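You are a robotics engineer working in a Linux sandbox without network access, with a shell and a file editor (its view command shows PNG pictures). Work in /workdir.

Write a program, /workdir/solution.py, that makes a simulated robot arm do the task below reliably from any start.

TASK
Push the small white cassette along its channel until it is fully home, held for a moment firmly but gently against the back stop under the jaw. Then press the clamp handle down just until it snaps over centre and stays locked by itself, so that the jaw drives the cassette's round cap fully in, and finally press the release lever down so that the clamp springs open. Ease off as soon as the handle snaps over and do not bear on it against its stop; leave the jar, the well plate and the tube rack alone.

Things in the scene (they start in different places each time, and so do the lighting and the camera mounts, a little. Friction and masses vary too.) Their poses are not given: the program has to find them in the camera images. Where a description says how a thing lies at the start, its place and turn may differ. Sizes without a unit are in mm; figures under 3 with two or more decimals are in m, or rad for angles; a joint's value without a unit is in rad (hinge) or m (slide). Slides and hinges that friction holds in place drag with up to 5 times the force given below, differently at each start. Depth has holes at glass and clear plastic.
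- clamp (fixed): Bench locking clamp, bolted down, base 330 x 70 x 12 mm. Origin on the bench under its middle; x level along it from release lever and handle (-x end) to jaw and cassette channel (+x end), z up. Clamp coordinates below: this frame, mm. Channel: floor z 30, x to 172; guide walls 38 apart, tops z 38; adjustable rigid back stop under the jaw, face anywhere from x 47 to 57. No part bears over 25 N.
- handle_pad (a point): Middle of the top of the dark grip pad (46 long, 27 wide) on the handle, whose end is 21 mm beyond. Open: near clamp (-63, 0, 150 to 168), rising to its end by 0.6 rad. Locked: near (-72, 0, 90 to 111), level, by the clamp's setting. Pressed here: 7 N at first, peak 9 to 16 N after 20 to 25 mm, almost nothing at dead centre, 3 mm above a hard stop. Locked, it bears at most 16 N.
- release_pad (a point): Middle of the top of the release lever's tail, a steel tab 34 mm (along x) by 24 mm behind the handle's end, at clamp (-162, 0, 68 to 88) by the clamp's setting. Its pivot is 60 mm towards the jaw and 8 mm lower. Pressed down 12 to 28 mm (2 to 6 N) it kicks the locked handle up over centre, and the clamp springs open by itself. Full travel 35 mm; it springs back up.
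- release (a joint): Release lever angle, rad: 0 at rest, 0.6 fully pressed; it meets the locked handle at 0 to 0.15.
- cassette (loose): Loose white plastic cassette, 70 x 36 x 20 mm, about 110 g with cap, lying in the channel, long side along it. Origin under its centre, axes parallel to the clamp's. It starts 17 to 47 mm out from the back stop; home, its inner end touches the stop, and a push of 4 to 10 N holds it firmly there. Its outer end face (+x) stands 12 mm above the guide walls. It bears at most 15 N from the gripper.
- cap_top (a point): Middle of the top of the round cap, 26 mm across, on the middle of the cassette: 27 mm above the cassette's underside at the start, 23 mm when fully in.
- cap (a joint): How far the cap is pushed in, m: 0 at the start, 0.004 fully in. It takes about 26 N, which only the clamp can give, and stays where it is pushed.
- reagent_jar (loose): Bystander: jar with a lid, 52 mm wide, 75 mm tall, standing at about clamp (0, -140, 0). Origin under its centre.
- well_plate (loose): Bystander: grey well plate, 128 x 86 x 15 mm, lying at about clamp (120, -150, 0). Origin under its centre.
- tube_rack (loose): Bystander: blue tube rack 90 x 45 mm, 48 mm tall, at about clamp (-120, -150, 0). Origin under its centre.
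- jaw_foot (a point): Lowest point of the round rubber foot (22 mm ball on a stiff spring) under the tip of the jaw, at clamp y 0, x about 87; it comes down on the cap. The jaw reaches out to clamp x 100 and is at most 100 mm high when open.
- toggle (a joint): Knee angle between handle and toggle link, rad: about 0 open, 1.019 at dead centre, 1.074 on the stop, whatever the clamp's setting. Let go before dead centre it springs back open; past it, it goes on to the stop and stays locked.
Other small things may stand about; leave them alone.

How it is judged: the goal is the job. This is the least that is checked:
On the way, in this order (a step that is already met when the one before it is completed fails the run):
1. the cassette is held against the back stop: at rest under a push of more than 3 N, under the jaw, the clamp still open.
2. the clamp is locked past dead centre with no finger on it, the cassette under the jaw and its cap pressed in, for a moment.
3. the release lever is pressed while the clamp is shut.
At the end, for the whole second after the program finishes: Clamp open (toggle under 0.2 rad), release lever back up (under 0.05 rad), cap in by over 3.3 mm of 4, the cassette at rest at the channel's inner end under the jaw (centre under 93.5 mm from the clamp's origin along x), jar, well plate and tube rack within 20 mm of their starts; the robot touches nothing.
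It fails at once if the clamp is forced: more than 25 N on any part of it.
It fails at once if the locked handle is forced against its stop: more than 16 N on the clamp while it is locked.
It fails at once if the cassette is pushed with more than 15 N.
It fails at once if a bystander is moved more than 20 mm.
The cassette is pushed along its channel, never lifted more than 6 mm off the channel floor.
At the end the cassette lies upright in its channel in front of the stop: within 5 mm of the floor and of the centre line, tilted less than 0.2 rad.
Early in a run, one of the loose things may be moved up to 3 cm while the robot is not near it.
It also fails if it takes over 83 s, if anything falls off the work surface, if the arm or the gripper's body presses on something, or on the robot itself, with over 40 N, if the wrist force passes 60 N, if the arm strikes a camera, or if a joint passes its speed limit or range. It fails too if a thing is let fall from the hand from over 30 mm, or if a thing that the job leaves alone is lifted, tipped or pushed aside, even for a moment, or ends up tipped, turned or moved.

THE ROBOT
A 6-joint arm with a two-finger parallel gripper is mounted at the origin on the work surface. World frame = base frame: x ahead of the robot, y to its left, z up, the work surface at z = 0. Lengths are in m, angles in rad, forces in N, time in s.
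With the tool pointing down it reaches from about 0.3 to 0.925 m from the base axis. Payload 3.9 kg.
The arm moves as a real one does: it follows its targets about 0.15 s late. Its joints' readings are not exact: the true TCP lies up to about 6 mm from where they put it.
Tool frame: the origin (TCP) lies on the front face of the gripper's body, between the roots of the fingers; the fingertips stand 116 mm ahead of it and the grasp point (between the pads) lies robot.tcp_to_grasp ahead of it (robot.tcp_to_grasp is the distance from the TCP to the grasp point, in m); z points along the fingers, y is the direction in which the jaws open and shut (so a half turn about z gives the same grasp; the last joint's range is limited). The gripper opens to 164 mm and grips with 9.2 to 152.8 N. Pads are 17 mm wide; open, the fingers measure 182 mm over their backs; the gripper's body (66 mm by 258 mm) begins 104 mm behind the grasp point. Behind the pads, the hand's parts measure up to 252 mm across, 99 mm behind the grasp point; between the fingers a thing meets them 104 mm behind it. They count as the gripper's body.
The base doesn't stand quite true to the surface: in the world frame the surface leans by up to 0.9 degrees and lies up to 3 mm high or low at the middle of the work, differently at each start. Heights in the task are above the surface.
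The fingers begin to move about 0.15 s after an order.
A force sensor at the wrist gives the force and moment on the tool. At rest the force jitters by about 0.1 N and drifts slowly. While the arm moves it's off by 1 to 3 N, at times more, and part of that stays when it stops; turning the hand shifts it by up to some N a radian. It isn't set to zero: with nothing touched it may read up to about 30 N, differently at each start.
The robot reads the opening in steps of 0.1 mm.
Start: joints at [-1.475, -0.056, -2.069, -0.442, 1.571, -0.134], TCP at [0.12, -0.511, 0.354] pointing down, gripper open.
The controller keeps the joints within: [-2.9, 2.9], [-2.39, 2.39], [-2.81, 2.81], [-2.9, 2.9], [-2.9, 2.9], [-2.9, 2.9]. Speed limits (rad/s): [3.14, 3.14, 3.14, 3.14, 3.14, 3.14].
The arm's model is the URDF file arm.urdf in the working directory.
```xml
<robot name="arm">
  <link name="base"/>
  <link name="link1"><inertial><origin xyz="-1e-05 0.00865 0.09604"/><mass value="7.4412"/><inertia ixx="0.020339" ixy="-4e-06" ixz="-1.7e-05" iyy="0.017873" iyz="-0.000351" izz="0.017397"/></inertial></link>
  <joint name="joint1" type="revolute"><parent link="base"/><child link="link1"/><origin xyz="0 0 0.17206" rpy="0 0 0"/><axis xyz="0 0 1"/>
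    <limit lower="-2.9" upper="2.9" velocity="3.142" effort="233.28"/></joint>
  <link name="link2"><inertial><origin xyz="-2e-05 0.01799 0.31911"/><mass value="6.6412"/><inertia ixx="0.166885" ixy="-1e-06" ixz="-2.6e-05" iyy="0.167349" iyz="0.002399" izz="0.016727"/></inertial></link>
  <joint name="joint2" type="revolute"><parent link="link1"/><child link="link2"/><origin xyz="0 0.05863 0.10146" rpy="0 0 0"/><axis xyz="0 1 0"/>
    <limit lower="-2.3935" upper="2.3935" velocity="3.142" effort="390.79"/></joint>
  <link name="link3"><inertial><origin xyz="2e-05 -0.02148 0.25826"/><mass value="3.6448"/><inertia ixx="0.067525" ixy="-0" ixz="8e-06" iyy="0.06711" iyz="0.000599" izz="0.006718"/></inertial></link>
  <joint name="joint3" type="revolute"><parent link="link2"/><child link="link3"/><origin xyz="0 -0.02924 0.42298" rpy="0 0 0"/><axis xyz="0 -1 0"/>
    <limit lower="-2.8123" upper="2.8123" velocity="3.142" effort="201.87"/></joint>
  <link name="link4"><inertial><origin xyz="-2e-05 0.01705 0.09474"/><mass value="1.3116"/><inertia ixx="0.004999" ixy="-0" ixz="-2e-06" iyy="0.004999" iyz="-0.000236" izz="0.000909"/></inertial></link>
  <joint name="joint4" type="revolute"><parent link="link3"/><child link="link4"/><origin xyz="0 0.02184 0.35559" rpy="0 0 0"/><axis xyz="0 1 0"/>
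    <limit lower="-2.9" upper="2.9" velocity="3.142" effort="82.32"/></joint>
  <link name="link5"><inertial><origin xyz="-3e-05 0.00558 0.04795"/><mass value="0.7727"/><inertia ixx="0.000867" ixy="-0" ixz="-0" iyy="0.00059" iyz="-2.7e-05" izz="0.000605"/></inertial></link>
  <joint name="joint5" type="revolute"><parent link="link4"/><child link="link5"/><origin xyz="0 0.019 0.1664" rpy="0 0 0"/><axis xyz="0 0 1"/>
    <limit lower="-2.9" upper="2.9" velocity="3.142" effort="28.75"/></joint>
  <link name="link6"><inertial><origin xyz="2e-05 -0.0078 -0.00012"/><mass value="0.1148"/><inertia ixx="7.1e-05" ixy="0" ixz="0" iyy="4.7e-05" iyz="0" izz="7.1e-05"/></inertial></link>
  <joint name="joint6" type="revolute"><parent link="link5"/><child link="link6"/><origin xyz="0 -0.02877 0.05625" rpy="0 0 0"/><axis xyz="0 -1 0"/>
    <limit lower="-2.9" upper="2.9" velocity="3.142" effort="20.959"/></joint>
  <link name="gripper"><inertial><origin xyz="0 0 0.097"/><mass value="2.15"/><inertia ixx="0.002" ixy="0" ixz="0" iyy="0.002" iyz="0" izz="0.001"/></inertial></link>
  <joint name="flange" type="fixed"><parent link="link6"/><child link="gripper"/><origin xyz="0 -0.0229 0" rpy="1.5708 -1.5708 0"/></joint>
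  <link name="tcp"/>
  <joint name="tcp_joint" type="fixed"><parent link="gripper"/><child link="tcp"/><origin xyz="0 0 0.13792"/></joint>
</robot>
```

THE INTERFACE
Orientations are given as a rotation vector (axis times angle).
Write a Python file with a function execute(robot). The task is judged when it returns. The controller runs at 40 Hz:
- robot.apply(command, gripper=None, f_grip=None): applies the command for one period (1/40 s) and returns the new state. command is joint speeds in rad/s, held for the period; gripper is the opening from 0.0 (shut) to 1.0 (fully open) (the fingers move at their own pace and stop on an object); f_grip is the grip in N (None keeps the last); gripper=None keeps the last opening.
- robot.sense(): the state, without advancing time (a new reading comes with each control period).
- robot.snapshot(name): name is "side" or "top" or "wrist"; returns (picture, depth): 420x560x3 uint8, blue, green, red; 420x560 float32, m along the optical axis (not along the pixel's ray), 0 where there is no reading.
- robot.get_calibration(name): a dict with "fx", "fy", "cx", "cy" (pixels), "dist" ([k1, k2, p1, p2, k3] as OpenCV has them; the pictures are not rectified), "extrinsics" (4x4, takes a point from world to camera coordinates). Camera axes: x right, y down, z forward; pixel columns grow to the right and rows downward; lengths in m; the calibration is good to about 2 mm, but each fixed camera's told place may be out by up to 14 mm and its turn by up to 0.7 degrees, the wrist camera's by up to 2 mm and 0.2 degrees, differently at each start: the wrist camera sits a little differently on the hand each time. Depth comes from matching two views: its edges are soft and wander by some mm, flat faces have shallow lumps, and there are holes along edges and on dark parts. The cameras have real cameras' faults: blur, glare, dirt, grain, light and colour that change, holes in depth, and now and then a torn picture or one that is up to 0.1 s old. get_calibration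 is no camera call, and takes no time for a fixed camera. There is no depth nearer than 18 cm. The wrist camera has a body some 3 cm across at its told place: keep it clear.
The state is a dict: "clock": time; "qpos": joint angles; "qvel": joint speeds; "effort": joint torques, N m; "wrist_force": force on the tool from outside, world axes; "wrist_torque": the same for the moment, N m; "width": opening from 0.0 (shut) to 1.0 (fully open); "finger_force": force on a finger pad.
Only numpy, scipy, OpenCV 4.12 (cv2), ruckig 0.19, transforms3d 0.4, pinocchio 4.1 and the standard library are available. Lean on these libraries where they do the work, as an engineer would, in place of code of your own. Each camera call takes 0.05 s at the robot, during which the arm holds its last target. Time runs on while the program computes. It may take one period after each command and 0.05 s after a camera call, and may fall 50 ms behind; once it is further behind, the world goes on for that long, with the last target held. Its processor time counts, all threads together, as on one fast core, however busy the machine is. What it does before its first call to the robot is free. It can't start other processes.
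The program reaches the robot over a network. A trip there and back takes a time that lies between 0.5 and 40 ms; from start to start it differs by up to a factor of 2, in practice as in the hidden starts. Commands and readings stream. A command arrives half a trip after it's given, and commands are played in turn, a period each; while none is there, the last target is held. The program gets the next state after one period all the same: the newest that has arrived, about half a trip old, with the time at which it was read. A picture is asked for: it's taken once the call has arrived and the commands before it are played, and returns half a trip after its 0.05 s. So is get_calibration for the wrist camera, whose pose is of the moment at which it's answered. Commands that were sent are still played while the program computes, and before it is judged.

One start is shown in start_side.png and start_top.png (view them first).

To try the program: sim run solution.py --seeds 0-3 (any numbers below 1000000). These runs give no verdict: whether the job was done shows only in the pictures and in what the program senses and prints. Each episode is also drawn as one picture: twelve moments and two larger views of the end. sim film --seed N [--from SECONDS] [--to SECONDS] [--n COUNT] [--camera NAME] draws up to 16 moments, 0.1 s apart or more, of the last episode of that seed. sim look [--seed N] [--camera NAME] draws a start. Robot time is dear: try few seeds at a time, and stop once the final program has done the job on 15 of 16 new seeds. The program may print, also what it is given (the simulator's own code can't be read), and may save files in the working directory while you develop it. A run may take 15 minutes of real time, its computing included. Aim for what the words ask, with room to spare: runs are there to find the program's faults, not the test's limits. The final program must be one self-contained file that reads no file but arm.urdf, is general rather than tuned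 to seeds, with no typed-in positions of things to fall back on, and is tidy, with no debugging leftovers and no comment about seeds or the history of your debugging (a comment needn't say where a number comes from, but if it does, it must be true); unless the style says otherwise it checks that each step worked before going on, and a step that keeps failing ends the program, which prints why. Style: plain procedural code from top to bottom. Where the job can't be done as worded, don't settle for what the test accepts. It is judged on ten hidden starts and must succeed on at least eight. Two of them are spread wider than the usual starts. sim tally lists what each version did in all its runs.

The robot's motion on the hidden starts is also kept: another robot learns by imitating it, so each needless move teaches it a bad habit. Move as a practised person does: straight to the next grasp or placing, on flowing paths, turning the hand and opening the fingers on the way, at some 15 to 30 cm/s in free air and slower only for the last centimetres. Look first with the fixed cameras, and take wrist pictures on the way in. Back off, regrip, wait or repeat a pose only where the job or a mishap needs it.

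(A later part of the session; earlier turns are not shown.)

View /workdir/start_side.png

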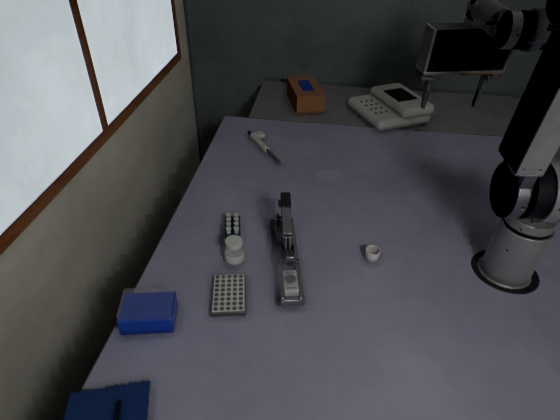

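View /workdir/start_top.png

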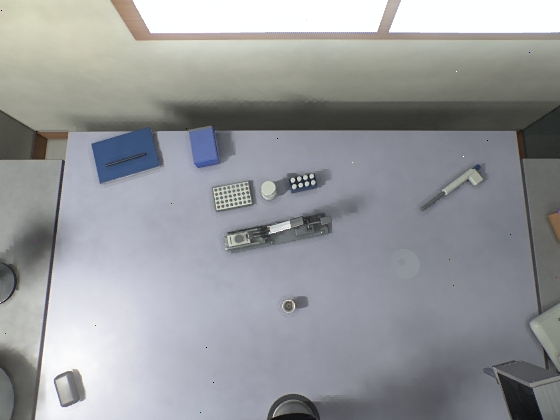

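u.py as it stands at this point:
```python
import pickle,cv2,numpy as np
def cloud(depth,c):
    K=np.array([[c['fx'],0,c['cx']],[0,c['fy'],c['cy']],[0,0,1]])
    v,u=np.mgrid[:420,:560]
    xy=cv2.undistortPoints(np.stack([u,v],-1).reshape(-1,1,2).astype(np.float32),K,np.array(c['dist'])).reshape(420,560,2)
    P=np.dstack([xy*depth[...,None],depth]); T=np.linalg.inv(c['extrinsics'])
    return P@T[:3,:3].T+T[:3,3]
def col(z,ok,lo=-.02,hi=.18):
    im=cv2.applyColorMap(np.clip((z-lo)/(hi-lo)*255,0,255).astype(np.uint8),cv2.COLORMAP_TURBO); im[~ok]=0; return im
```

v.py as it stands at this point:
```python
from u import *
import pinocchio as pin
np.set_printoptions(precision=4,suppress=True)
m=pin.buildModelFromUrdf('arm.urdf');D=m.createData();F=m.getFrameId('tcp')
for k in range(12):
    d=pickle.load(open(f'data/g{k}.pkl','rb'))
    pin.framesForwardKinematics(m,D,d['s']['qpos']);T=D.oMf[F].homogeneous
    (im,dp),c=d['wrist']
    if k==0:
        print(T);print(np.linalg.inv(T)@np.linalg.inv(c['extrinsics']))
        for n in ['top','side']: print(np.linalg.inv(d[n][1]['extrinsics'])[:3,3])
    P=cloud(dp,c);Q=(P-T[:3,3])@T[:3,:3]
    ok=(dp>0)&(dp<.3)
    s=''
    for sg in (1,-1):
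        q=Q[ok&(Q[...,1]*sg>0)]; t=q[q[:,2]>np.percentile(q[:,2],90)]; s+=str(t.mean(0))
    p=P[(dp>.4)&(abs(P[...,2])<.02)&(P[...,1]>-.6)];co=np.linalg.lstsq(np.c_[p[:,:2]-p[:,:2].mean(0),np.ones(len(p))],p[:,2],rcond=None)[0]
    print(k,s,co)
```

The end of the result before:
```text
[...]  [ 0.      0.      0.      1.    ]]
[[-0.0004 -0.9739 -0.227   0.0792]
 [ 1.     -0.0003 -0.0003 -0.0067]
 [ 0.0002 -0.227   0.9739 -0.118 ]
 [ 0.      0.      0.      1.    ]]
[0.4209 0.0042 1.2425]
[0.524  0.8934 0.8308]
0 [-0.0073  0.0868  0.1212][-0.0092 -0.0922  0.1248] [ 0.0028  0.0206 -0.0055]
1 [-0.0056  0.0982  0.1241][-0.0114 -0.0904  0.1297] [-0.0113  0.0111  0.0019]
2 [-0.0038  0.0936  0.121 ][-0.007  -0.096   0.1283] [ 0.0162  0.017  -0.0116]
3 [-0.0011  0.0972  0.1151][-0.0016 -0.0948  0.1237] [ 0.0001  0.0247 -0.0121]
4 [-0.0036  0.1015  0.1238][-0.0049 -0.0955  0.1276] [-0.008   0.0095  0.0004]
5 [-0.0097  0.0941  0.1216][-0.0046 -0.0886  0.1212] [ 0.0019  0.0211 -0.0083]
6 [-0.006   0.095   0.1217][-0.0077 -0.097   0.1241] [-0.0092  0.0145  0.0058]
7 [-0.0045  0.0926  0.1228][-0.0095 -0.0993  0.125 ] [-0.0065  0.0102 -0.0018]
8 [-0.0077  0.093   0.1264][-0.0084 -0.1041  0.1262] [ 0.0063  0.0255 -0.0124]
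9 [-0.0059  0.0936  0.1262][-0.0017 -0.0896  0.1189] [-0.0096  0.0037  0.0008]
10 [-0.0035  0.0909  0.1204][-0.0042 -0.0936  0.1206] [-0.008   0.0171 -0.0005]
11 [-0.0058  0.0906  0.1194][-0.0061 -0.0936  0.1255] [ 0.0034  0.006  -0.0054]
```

```bash
cd /workdir; cat > v.py <<'E'
from u import *
import time
from scipy import ndimage
np.set_printoptions(precision=4,suppress=True)
def plane(p):
    k=np.abs(p[:,2]-np.median(p[:,2]))<.03
    for tol in (.012,.007,.005):
        co=np.linalg.lstsq(np.c_[p[k,:2],np.ones(k.sum())],p[k,2],rcond=None)[0]
        k=np.abs(p[:,2]-p[:,:2]@co[:2]-co[2])<tol
    return co
import matplotlib; matplotlib.use('Agg'); import matplotlib.pyplot as plt
fig,ax=plt.subplots(12,4,figsize=(20,22))
for k in range(12):
  d=pickle.load(open(f'data/g{k}.pkl','rb'))
  for j,n in enumerate(['top','side']):
    (im,dp),c=d[n];P=cloud(dp,c)[dp>0]
    r=np.hypot(P[:,0],P[:,1]);P=P[(r>.3)&(r<.93)&(P[:,0]>.25)&(abs(P[:,2])<.22)]
    co=plane(P[::10]);h=P[:,2]-P[:,:2]@co[:2]-co[2]
    H=P[h>.11];hh=h[h>.11];m=np.median(H[:,:2],0);kk=np.linalg.norm(H[:,:2]-m,axis=1)<.1;H=H[kk];hh=hh[kk]
    m=H[:,:2].mean(0);a=np.linalg.svd(H[:,:2]-m,full_matrices=False)[2][0]
    if (H[:,:2]-m)@a@hh>0:a=-a
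    for it in range(3):
        x=(P[:,:2]-m)@a;y=(P[:,:2]-m)@[-a[1],a[0]]
        s=(abs(x-.03)<.24)&(abs(y)<.045)&(h>.035)
        b=np.polyfit(x[s],y[s],1);m=m+b[1]*np.array([-a[1],a[0]]);t=np.arctan2(a[1],a[0])+b[0];a=np.array([np.cos(t),np.sin(t)])
    print(k,n,co,m,np.degrees(t),kk.mean())
    s=(abs(x)<.3)&(abs(y)<.06)
    ax[k,2*j].scatter(x[s],h[s],s=1);ax[k,2*j+1].scatter(x[s],y[s],c=h[s],s=3,cmap='turbo')
plt.tight_layout();plt.savefig('pics/a.png',dpi=80)
E
python3 v.py
```

```text
Traceback (most recent call last):
  File "/workdir/v.py", line 11, in <module>
    import matplotlib; matplotlib.use('Agg'); import matplotlib.pyplot as plt
    ^^^^^^^^^^^^^^^^^
ModuleNotFoundError: No module named 'matplotlib'
```

```bash
cd /workdir; cat >> u.py <<'E'
def plot(series,xr,yr,size=(500,250),gx=None,gy=None,title='',line=False):
    W,H=size;im=np.full((H,W,3),255,np.uint8)
    fx=lambda x:((np.asarray(x)-xr[0])/(xr[1]-xr[0])*W).astype(int); fy=lambda y:(H-(np.asarray(y)-yr[0])/(yr[1]-yr[0])*H).astype(int)
    if gx:
        for x in np.arange(np.ceil(xr[0]/gx)*gx,xr[1],gx): cv2.line(im,(int(fx(x)),0),(int(fx(x)),H),(220,)*3); cv2.putText(im,f'{x:.4g}',(int(fx(x)),H-3),0,.33,(0,0,0))
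    if gy:
        for y in np.arange(np.ceil(yr[0]/gy)*gy,yr[1],gy): cv2.line(im,(0,int(fy(y))),(W,int(fy(y))),(220,)*3); cv2.putText(im,f'{y:.4g}',(2,int(fy(y))),0,.33,(0,0,0))
    cs=[(0,0,220),(0,150,0),(220,0,0),(0,0,0),(200,0,200),(0,160,200)]
    for i,(x,y) in enumerate(series):
        u,v=fx(x),fy(y)
        if line: cv2.polylines(im,[np.stack([u,v],1).astype(np.int32)],False,cs[i%6])
        else:
            k=(u>=0)&(u<W)&(v>=0)&(v<H); im[v[k],u[k]]=cs[i%6]
    cv2.putText(im,title,(40,14),0,.45,(0,0,0)); cv2.rectangle(im,(0,0),(W-1,H-1),(0,0,0)); return im
E
sed -i '/matplotlib/d;/plt\./d;/^fig/d' v.py; sed -i 's/^    ax\[k.*/    out.append(plot([(x[s]*1e3,h[s]*1e3)],(-200,260),(-20,200),(460,220),50,50,f"{k} {n}"))/; s/^def plane/out=[]\ndef plane/' v.py; echo "cv2.imwrite('pics/a.png',np.vstack([np.hstack(out[i:i+4]) for i in range(0,24,4)]))" >> v.py; python3 v.py
```

View /workdir/pics/a.png

```text
0 top [-0.0018  0.0103  0.0057] [ 0.5901 -0.0983] 75.03682277495619 1.0
0 side [-0.011   0.0137 -0.0014] [ 0.5776 -0.0898] 74.67570672769905 0.9903846153846154
1 top [-0.0158  0.0097  0.0103] [ 0.4991 -0.038 ] 106.03986948332744 1.0
1 side [-0.0172 -0.0034  0.0076] [ 0.5098 -0.0609] 105.25580994950101 0.9938080495356038
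2 top [ 0.0125 -0.0036 -0.0037] [ 0.6013 -0.0668] 92.41328646067147 1.0
2 side [ 0.0173 -0.007  -0.0074] [ 0.601  -0.0583] 90.90677737265365 0.9885931558935361
3 top [-0.0005  0.0132 -0.0068] [ 0.6202 -0.1199] 81.75958064349155 1.0
3 side [ 0.0023  0.0182 -0.0101] [ 0.6243 -0.1167] 81.94183186130809 1.0
4 top [-0.0121 -0.0015 -0.0029] [ 0.5749 -0.04  ] 75.20143484714978 1.0
4 side [-0.0154  0.0027  0.0015] [ 0.5857 -0.0389] 76.44862561434137 0.9968253968253968
5 top [0.0081 0.0129 0.0096] [0.4813 0.033 ] 75.32920607940167 1.0
5 side [ 0.0098  0.0157 -0.0116] [0.4885 0.0523] 75.20726707113484 1.0
6 top [-0.0096 -0.0062  0.0082] [ 0.6113 -0.0584] 86.9370217150345 1.0
6 side [-0.0014  0.0009  0.003 ] [ 0.6118 -0.0372] 84.6026664602069 1.0
7 top [-0.0039 -0.002   0.0035] [0.5148 0.0514] 99.66745191795593 1.0
7 side [-0.0097 -0.006   0.0138] [0.5128 0.0445] 100.94850055304023 1.0
8 top [ 0.0161  0.011  -0.0049] [0.4426 0.0181] 80.80252855070829 1.0
8 side [ 0.0067  0.013  -0.005 ] [0.4471 0.0272] 79.59653752646938 0.9972602739726028
9 top [-0.0081 -0.0065  0.0082] [0.6186 0.0421] 98.7700473306805 1.0
9 side [-0.0145  0.0038 -0.0148] [0.6144 0.0442] 101.24016352852718 0.9970501474926253
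10 top [-0.0136  0.0143  0.0057] [ 0.588  -0.1304] 77.7579273801294 1.0
10 side [-0.0147  0.0131  0.0013] [ 0.59   -0.1117] 78.57426364263893 1.0
11 top [-0.0021 -0.0064  0.0004] [ 0.4518 -0.0102] 74.22971306143437 1.0
11 side [ 0.0054 -0.0022 -0.0012] [ 0.4809 -0.0177] 74.75877874412247 0.9968253968253968
```

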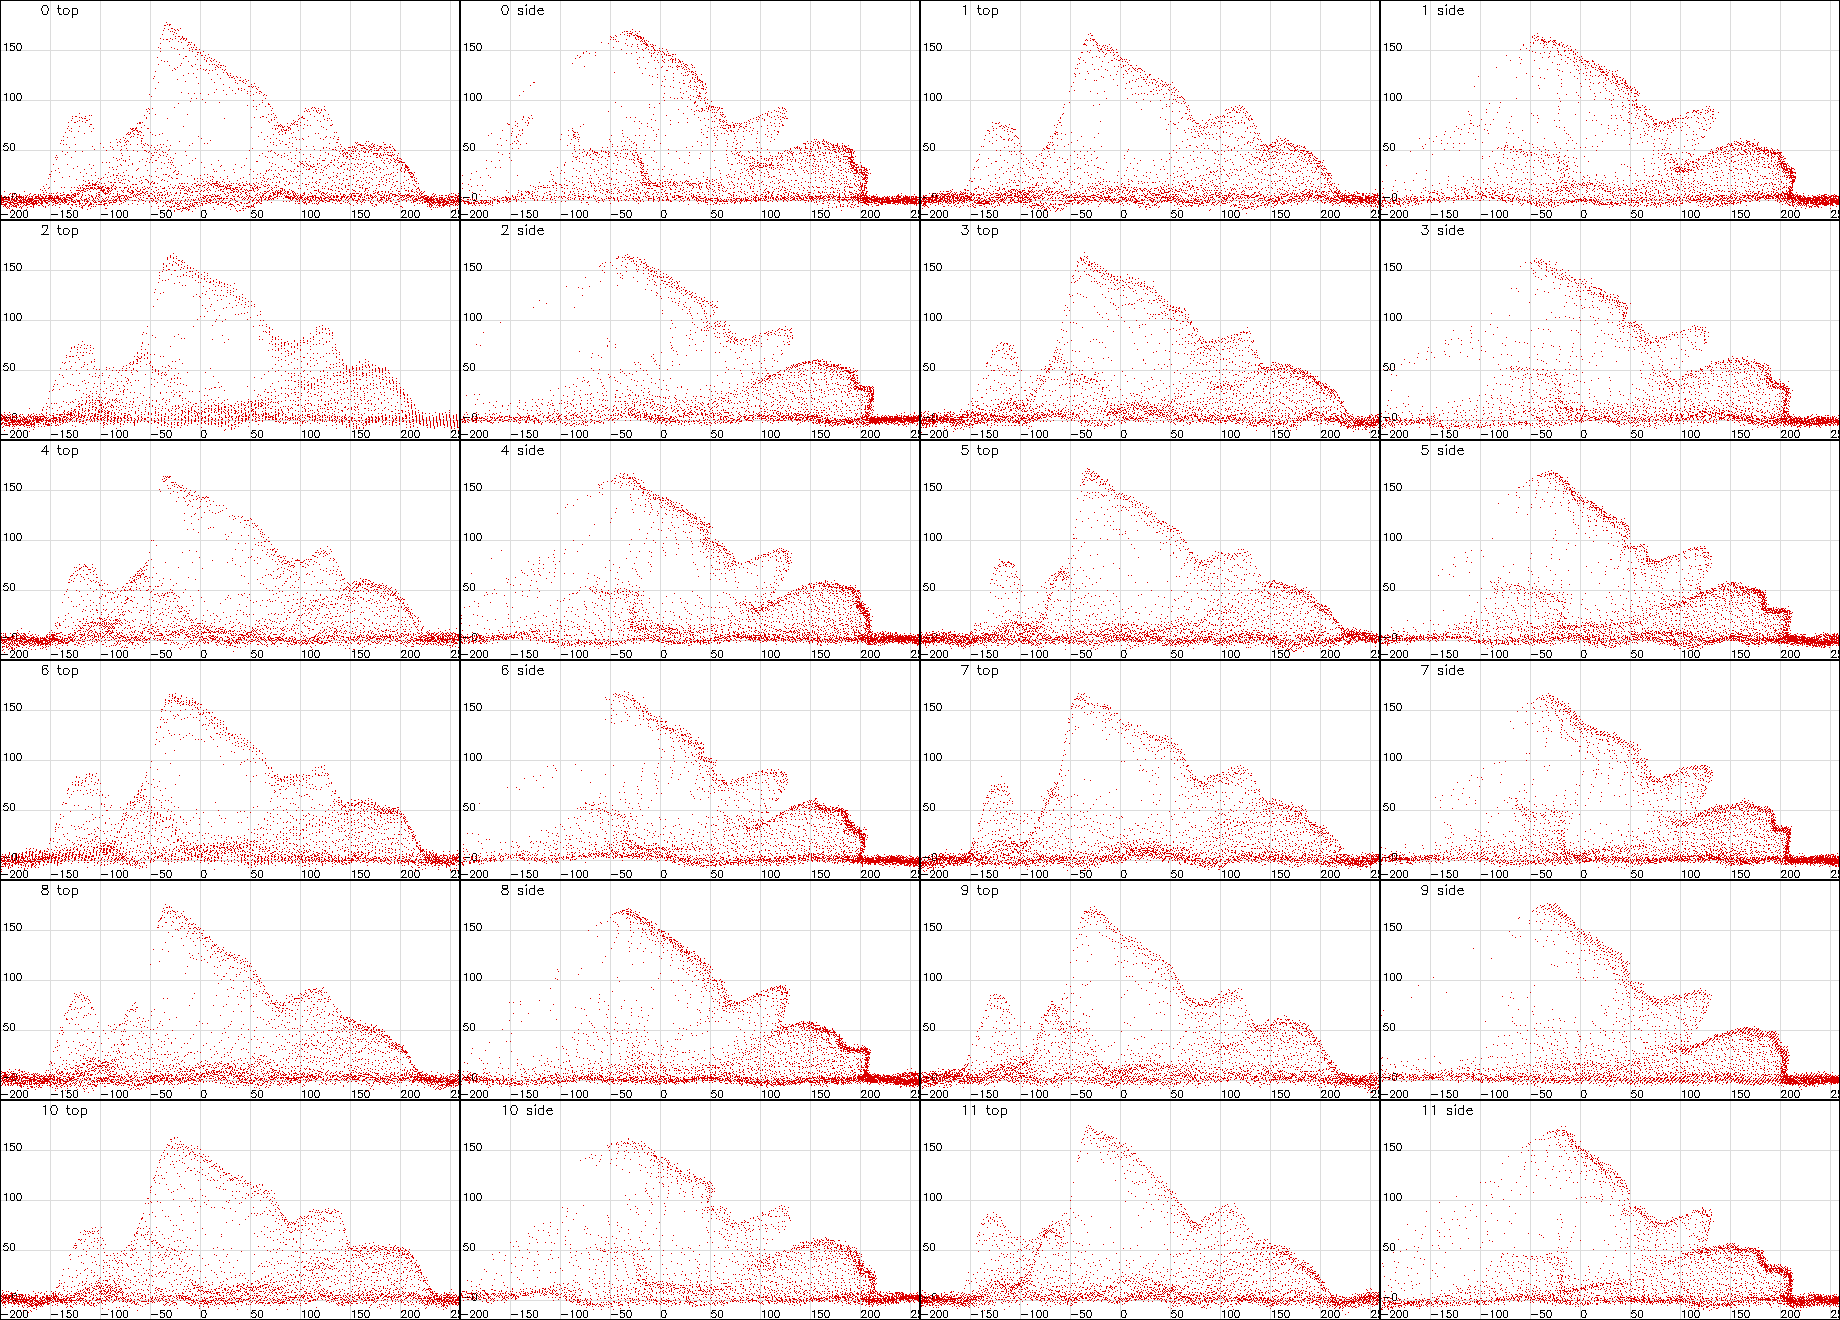

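```bash
cd /workdir; cat > lib.py <<'E'
import numpy as np, cv2, pinocchio as pin, pickle, os, time
from ruckig import Ruckig, InputParameter, Trajectory
DT=.025
MODEL=pin.buildModelFromUrdf('arm.urdf');DATA=MODEL.createData();TCP=MODEL.getFrameId('tcp')
TIP=MODEL.addFrame(pin.Frame('tip',MODEL.frames[TCP].parentJoint,TCP,MODEL.frames[TCP].placement*pin.SE3(np.eye(3),np.array([0,0,.116])),pin.FrameType.OP_FRAME));DATA=MODEL.createData()
def fk(q):
    pin.framesForwardKinematics(MODEL,DATA,q);return DATA.oMf[TIP].translation.copy(),DATA.oMf[TIP].rotation.copy()
def ik(q,p,R):
    for _ in range(3):
        a,B=fk(q);J=pin.computeFrameJacobian(MODEL,DATA,q,TIP,pin.LOCAL_WORLD_ALIGNED)
        q=q+np.linalg.solve(J,np.r_[p-a,pin.log3(R@B.T)])
    return q
def cloud(depth,c):
    K=np.array([[c['fx'],0,c['cx']],[0,c['fy'],c['cy']],[0,0,1]])
    v,u=np.mgrid[:420:2,:560:2];depth=depth[::2,::2]
    xy=cv2.undistortPoints(np.stack([u,v],-1).reshape(-1,1,2).astype(np.float32),K,np.array(c['dist'])).reshape(210,280,2)
    P=np.dstack([xy*depth[...,None],depth]); T=np.linalg.inv(c['extrinsics'])
    return (P@T[:3,:3].T+T[:3,3])[depth>0]
def plane(p):
    k=np.abs(p[:,2]-np.median(p[:,2]))<.03
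    for tol in (.012,.007,.005):
        co=np.linalg.lstsq(np.c_[p[k,:2],np.ones(k.sum())],p[k,2],rcond=None)[0]
        k=np.abs(p[:,2]-p[:,:2]@co[:2]-co[2])<tol
    return co
def coarse(robot):
    out=[]
    for n in ['top','side']:
        im,dp=robot.snapshot(n);P=cloud(dp,robot.get_calibration(n))
        r=np.hypot(P[:,0],P[:,1]);P=P[(r>.3)&(r<.93)&(P[:,0]>.25)&(abs(P[:,2])<.22)]
        co=plane(P[::5]);h=P[:,2]-P[:,:2]@co[:2]-co[2]
        H=P[h>.11];hh=h[h>.11];m=np.median(H[:,:2],0);kk=np.linalg.norm(H[:,:2]-m,axis=1)<.1;H=H[kk];hh=hh[kk]
        m=H[:,:2].mean(0);a=np.linalg.svd(H[:,:2]-m,full_matrices=False)[2][0]
        if (H[:,:2]-m)@a@hh>0:a=-a
        for it in range(3):
            x=(P[:,:2]-m)@a;y=(P[:,:2]-m)@[-a[1],a[0]]
            s=(abs(x-.03)<.24)&(abs(y)<.045)&(h>.035)
            b=np.polyfit(x[s],y[s],1);m=m+b[1]*np.array([-a[1],a[0]]);t=np.arctan2(a[1],a[0])+b[0];a=np.array([np.cos(t),np.sin(t)])
        out.append([*(m+.035*a),t])
    x,y,t=np.mean(out,0)
    return pin.SE3(pin.rpy.rpyToMatrix(0,0,t),np.array([x,y,0]))
DOWN=np.diag([-1.,1,-1])
class A: pass
def init(robot):
    A.r=robot;A.s=robot.sense();A.q=A.s['qpos'].copy();A.p,A.R=fk(A.q);A.log=[];A.tag=''
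def step(p,R=None):
    if R is None:R=A.R
    q=ik(A.q,p,R);A.s=A.r.apply((q-A.q)/DT,gripper=0.);A.q=q;A.p=p;A.R=R
    A.log.append((A.tag,A.s['clock'],p.copy(),fk(A.s['qpos'])[0],A.s['wrist_force'].copy(),A.s['wrist_torque'].copy(),A.s['qpos'].copy(),q))
def hold(t):
    for _ in range(round(t/DT)):step(A.p)
def move(p,R=None,v=.25):
    if R is None:R=A.R
    p0,R0=A.p,A.R;w=pin.log3(R@R0.T);T=max(.4,1.6*np.linalg.norm(p-p0)/v);n=int(T/DT)
    for i in range(1,n+1):
        u=i/n;u=u**3*(10-15*u+6*u*u);step(p0+u*(p-p0),pin.exp3(u*w)@R0)
def save(pre,d):
    k=0
    while os.path.exists(f'data/{pre}{k}.pkl'): k+=1
    d['log']=A.log;pickle.dump(d,open(f'data/{pre}{k}.pkl','wb'));print('saved',pre,k)
E
cat lib.py > e1.py; cat >> e1.py <<'E'
def execute(robot):
    C=coarse(robot);init(robot);R=C.rotation@DOWN;d={'C':C.homogeneous,'pics':[]}
    for p in [(-.06,0,.23),(.08,0,.22),(.20,0,.16),(.20,0,.09)]:
        move(C.act(np.array(p)),R);hold(.4)
        d['pics'].append((robot.snapshot('wrist'),robot.get_calibration('wrist'),fk(robot.sense()['qpos'])))
    save('w',d)
E
sim run e1.py --seeds 0-2
cat > v.py <<'E'
from u import *
for k in range(3):
    d=pickle.load(open(f'data/w{k}.pkl','rb'));rows=[];Ci=np.linalg.inv(d['C'])
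    for (im,dp),c,_ in d['pics']:
        P=cloud(dp,c)@Ci[:3,:3].T+Ci[:3,3];s=(dp>0)&(abs(P[...,1])<.025)
        rows.append(np.hstack([cv2.resize(np.hstack([im[:290,180:380],col(P[...,2],dp>0)[:290,180:380]]),(600,435),interpolation=cv2.INTER_CUBIC),plot([(P[s][:,0]*1e3,P[s][:,2]*1e3)],(-220,240),(-20,250),(920,435),20,20)]))
    cv2.imwrite(f'pics/w{k}.png',np.vstack(rows))
E
python3 v.py
```

View /workdir/pics/w0.png

View /workdir/pics/w1.png

```text
seed 0: ran (9.21 s)
  peaks (forces smoothed over 0.04 s; joint_speed as a share of its limit): {'wrist_N': 3.65, 'joint_speed': 0.28}
  printed:
    saved w 0
seed 1: ran (9.11 s)
  peaks (forces smoothed over 0.04 s; joint_speed as a share of its limit): {'wrist_N': 3.36, 'joint_speed': 0.33}
  printed:
    saved w 1
seed 2: ran (9.43 s)
  peaks (forces smoothed over 0.04 s; joint_speed as a share of its limit): {'wrist_N': 3.62, 'joint_speed': 0.31}
  printed:
    saved w 2
seed 0 drawn, picture: /workdir/pics/film_15_0.png
seed 1 drawn, picture: /workdir/pics/film_15_1.png
seed 2 drawn, picture: /workdir/pics/film_15_2.png
3 run
```

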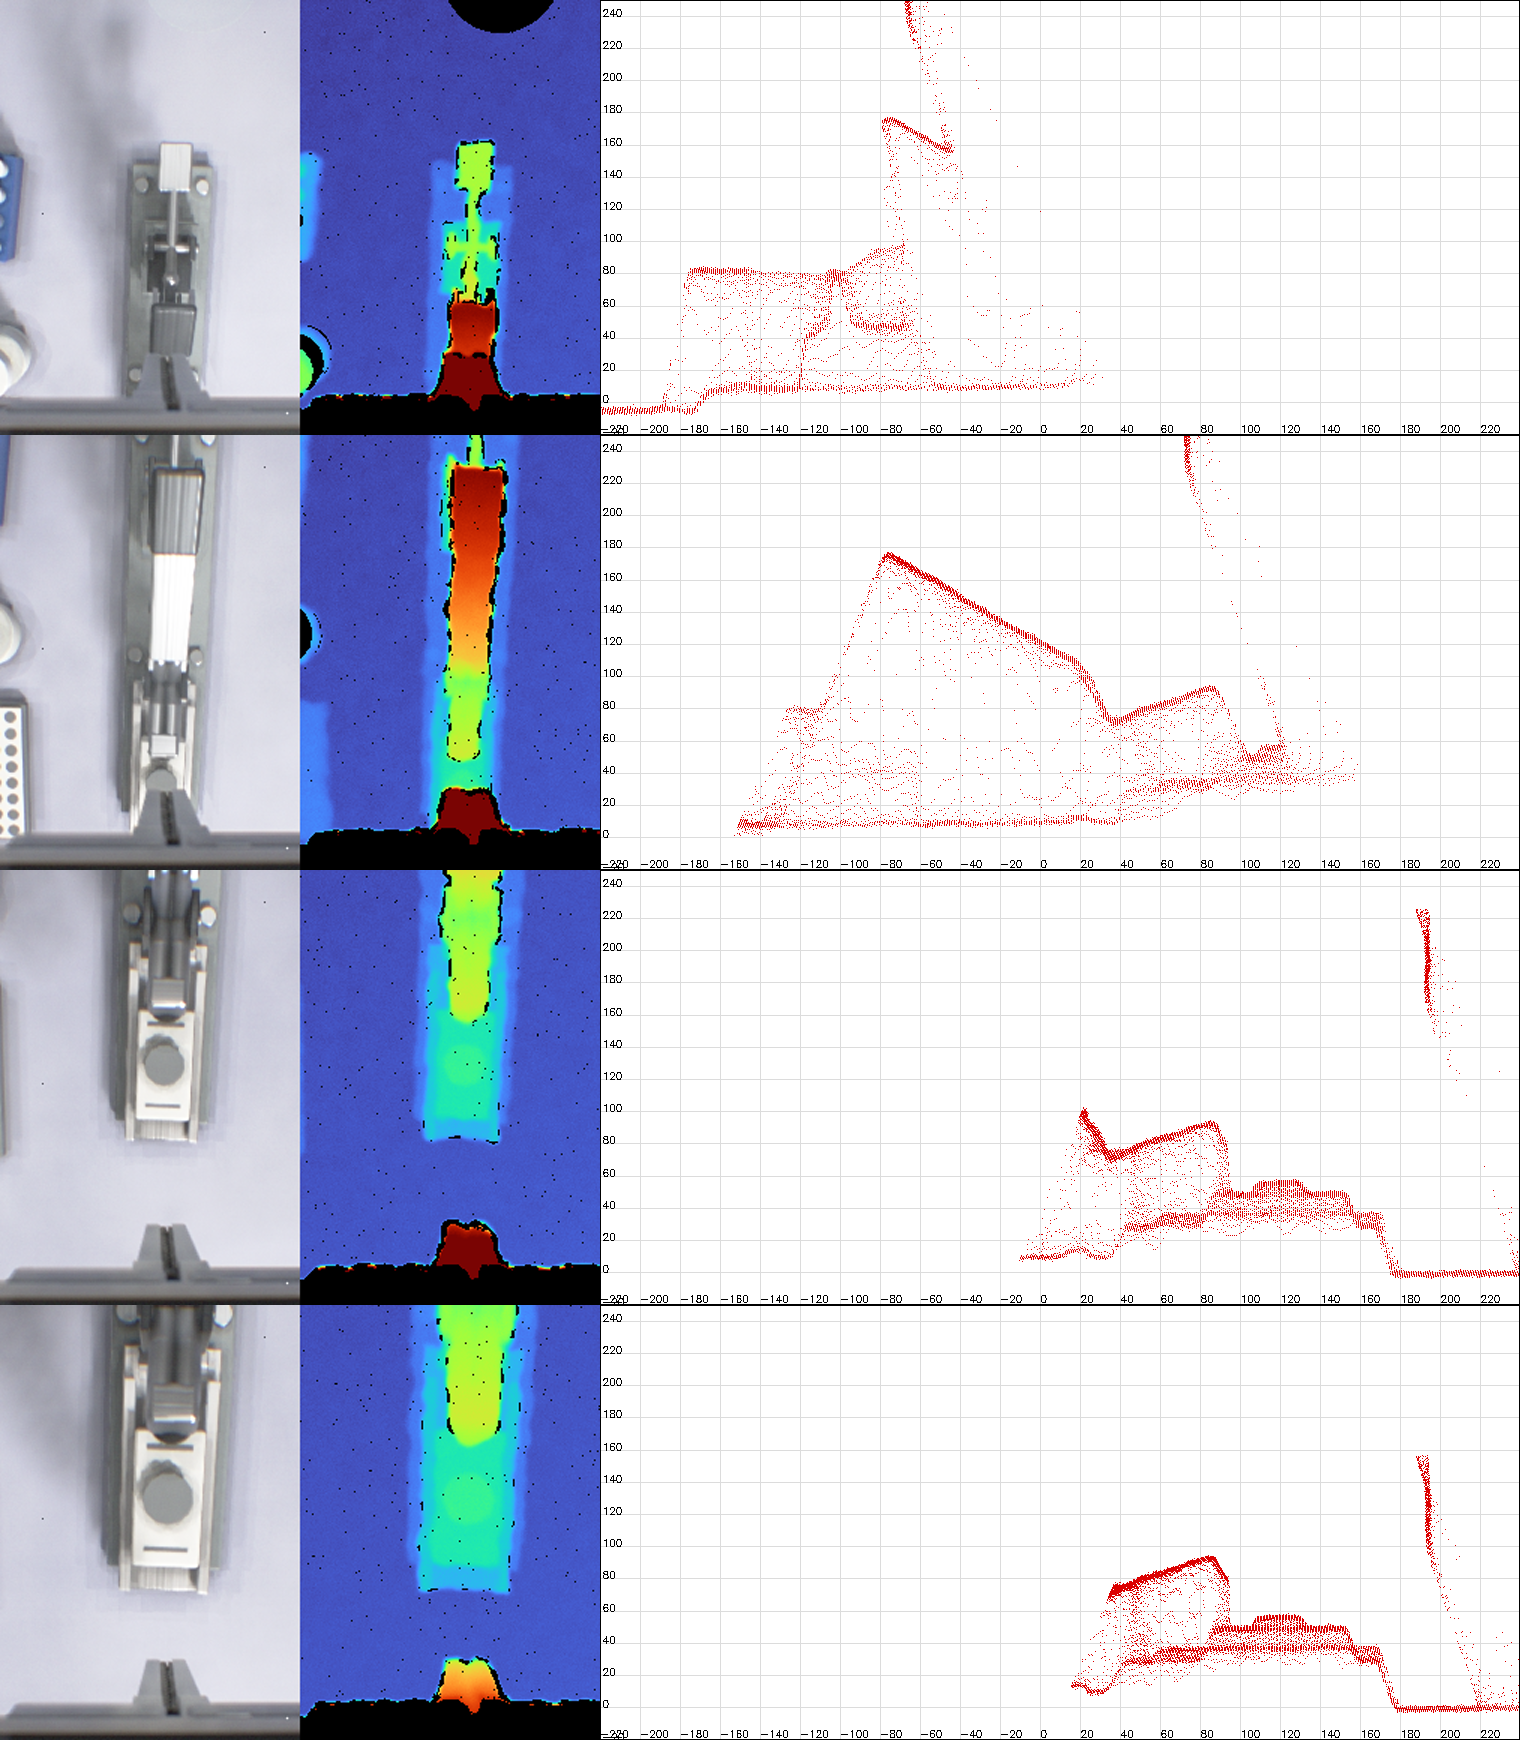

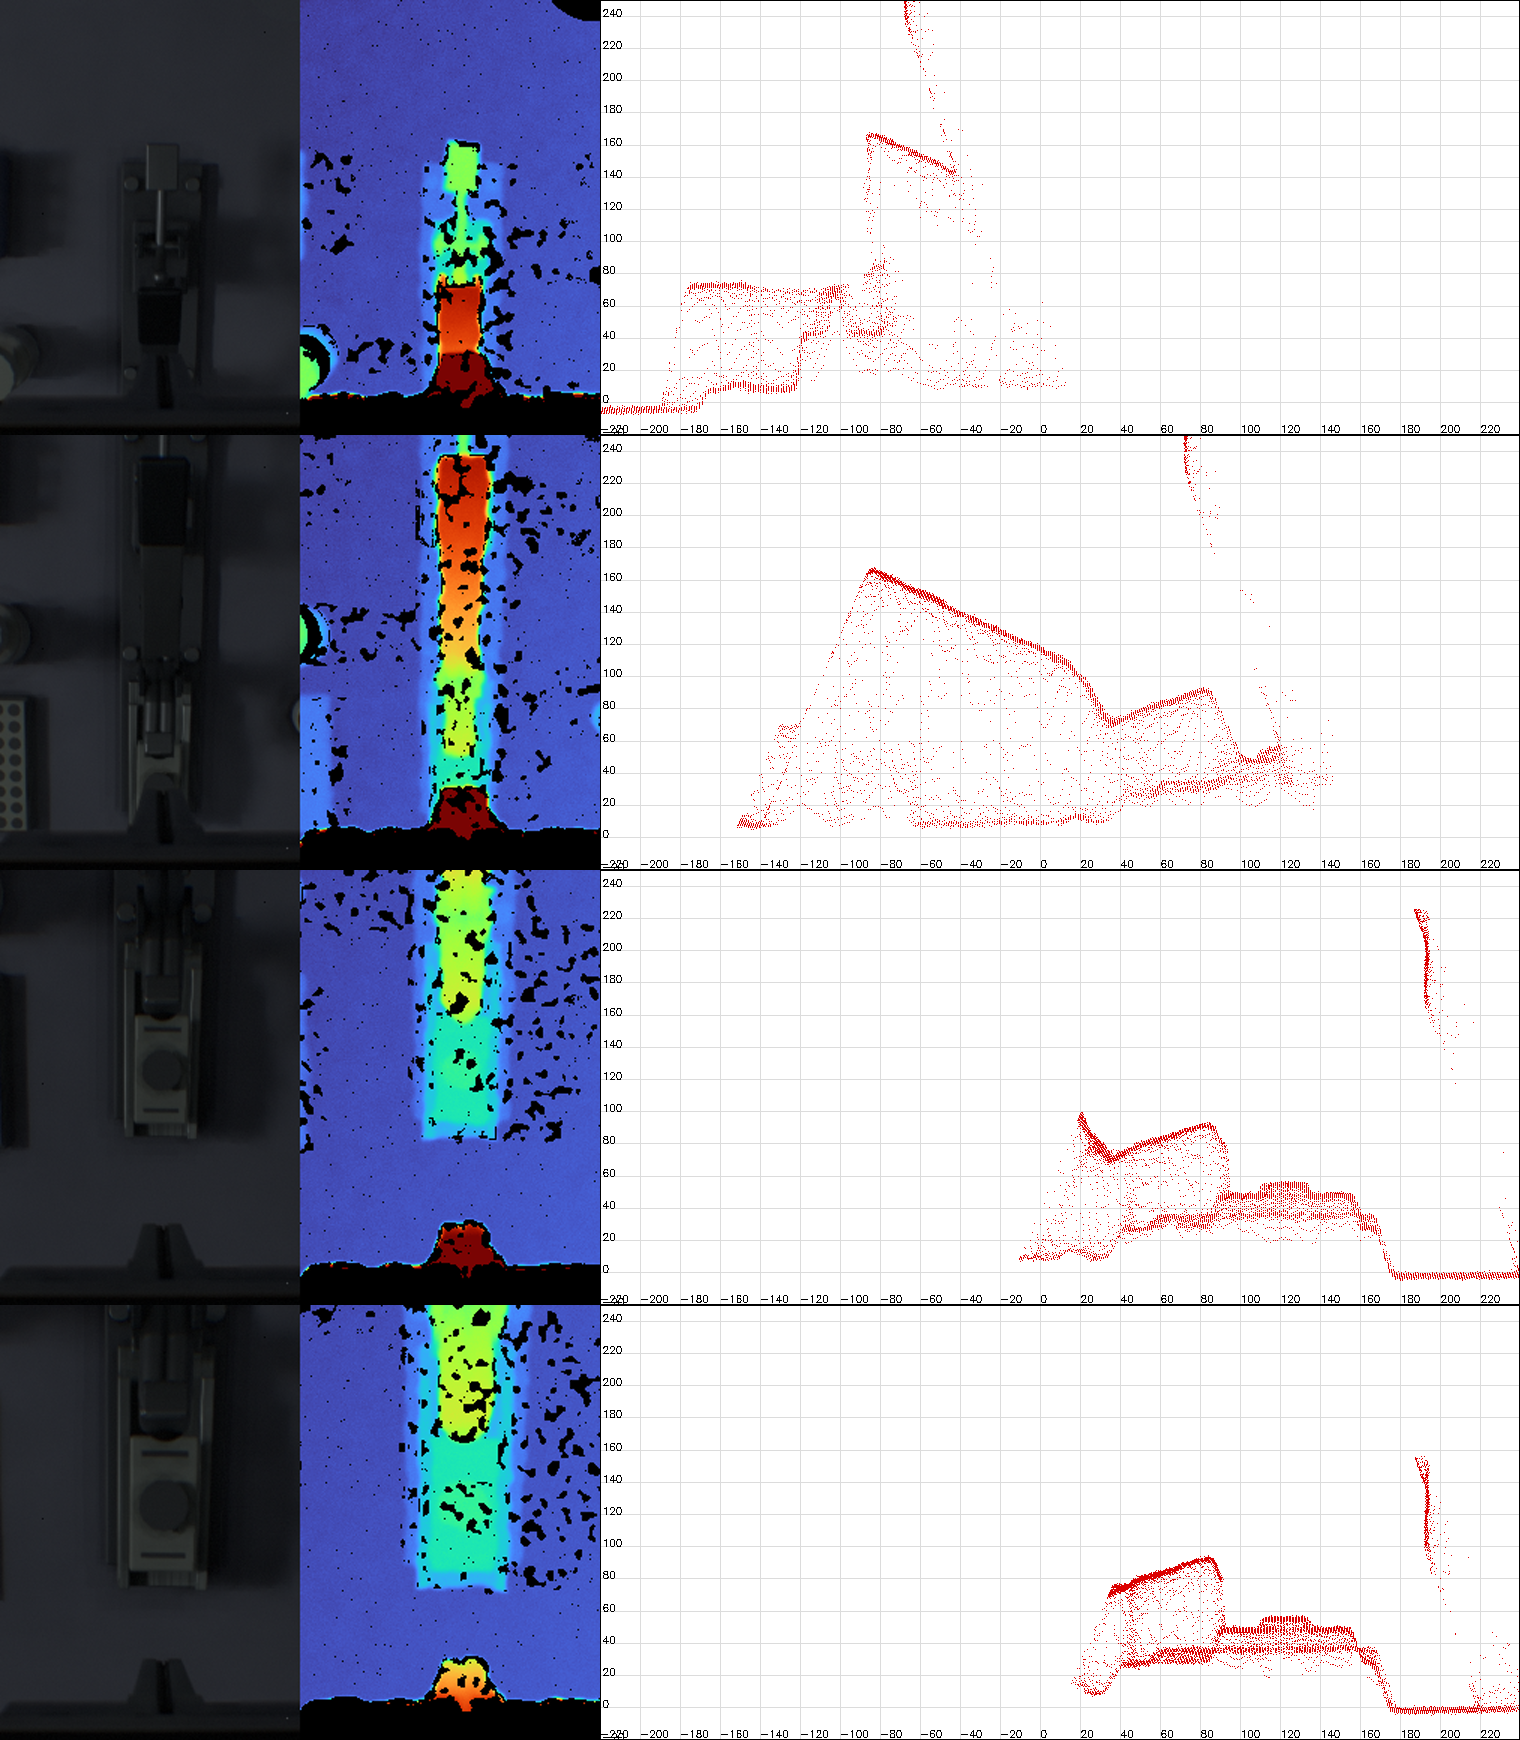

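```bash
cd /workdir; cat > v.py <<'E'
from u import *
rows=[]
for k in range(3):
    d=pickle.load(open(f'data/w{k}.pkl','rb'));L=d['log'];R=d['C'][:3,:3]
    t=np.array([l[1] for l in L]);pc=np.array([l[2] for l in L])@R;pm=np.array([l[3] for l in L])@R;F=np.array([l[4] for l in L])@R;F-=F[0]
    rows.append(np.hstack([plot([(t,F[:,i]) for i in range(3)],(0,9),(-5,5),(800,350),1,1,line=True),plot([(t,(pc-pm)[:,i]*1e3) for i in range(3)],(0,9),(-10,10),(800,350),1,2,line=True)]))
    print(t[:5],np.diff(t).max(),(pc-pm)[-1]*1e3)
    i=50;v=(pm[i+1]-pm[i-1])/.05;print((pc-pm)[i]@v/(v@v))
cv2.imwrite('pics/a.png',np.vstack(rows))
E
python3 v.py
```

View /workdir/pics/a.png

View /workdir/pics/film_15_0.png

```text
[0.125 0.15  0.175 0.2   0.225] 0.08330000000000037 [-0.36688636  1.0259438  -1.36598823]
0.1452287987831493
[0.125 0.15  0.175 0.2   0.225] 0.08329999999999949 [ 0.04498091  0.81614026 -0.91249374]
0.14416776926350736
[0.125 0.15  0.175 0.2   0.225] 0.08329999999999949 [-0.42729394  0.62666473 -1.02516557]
0.1446059046226214
```

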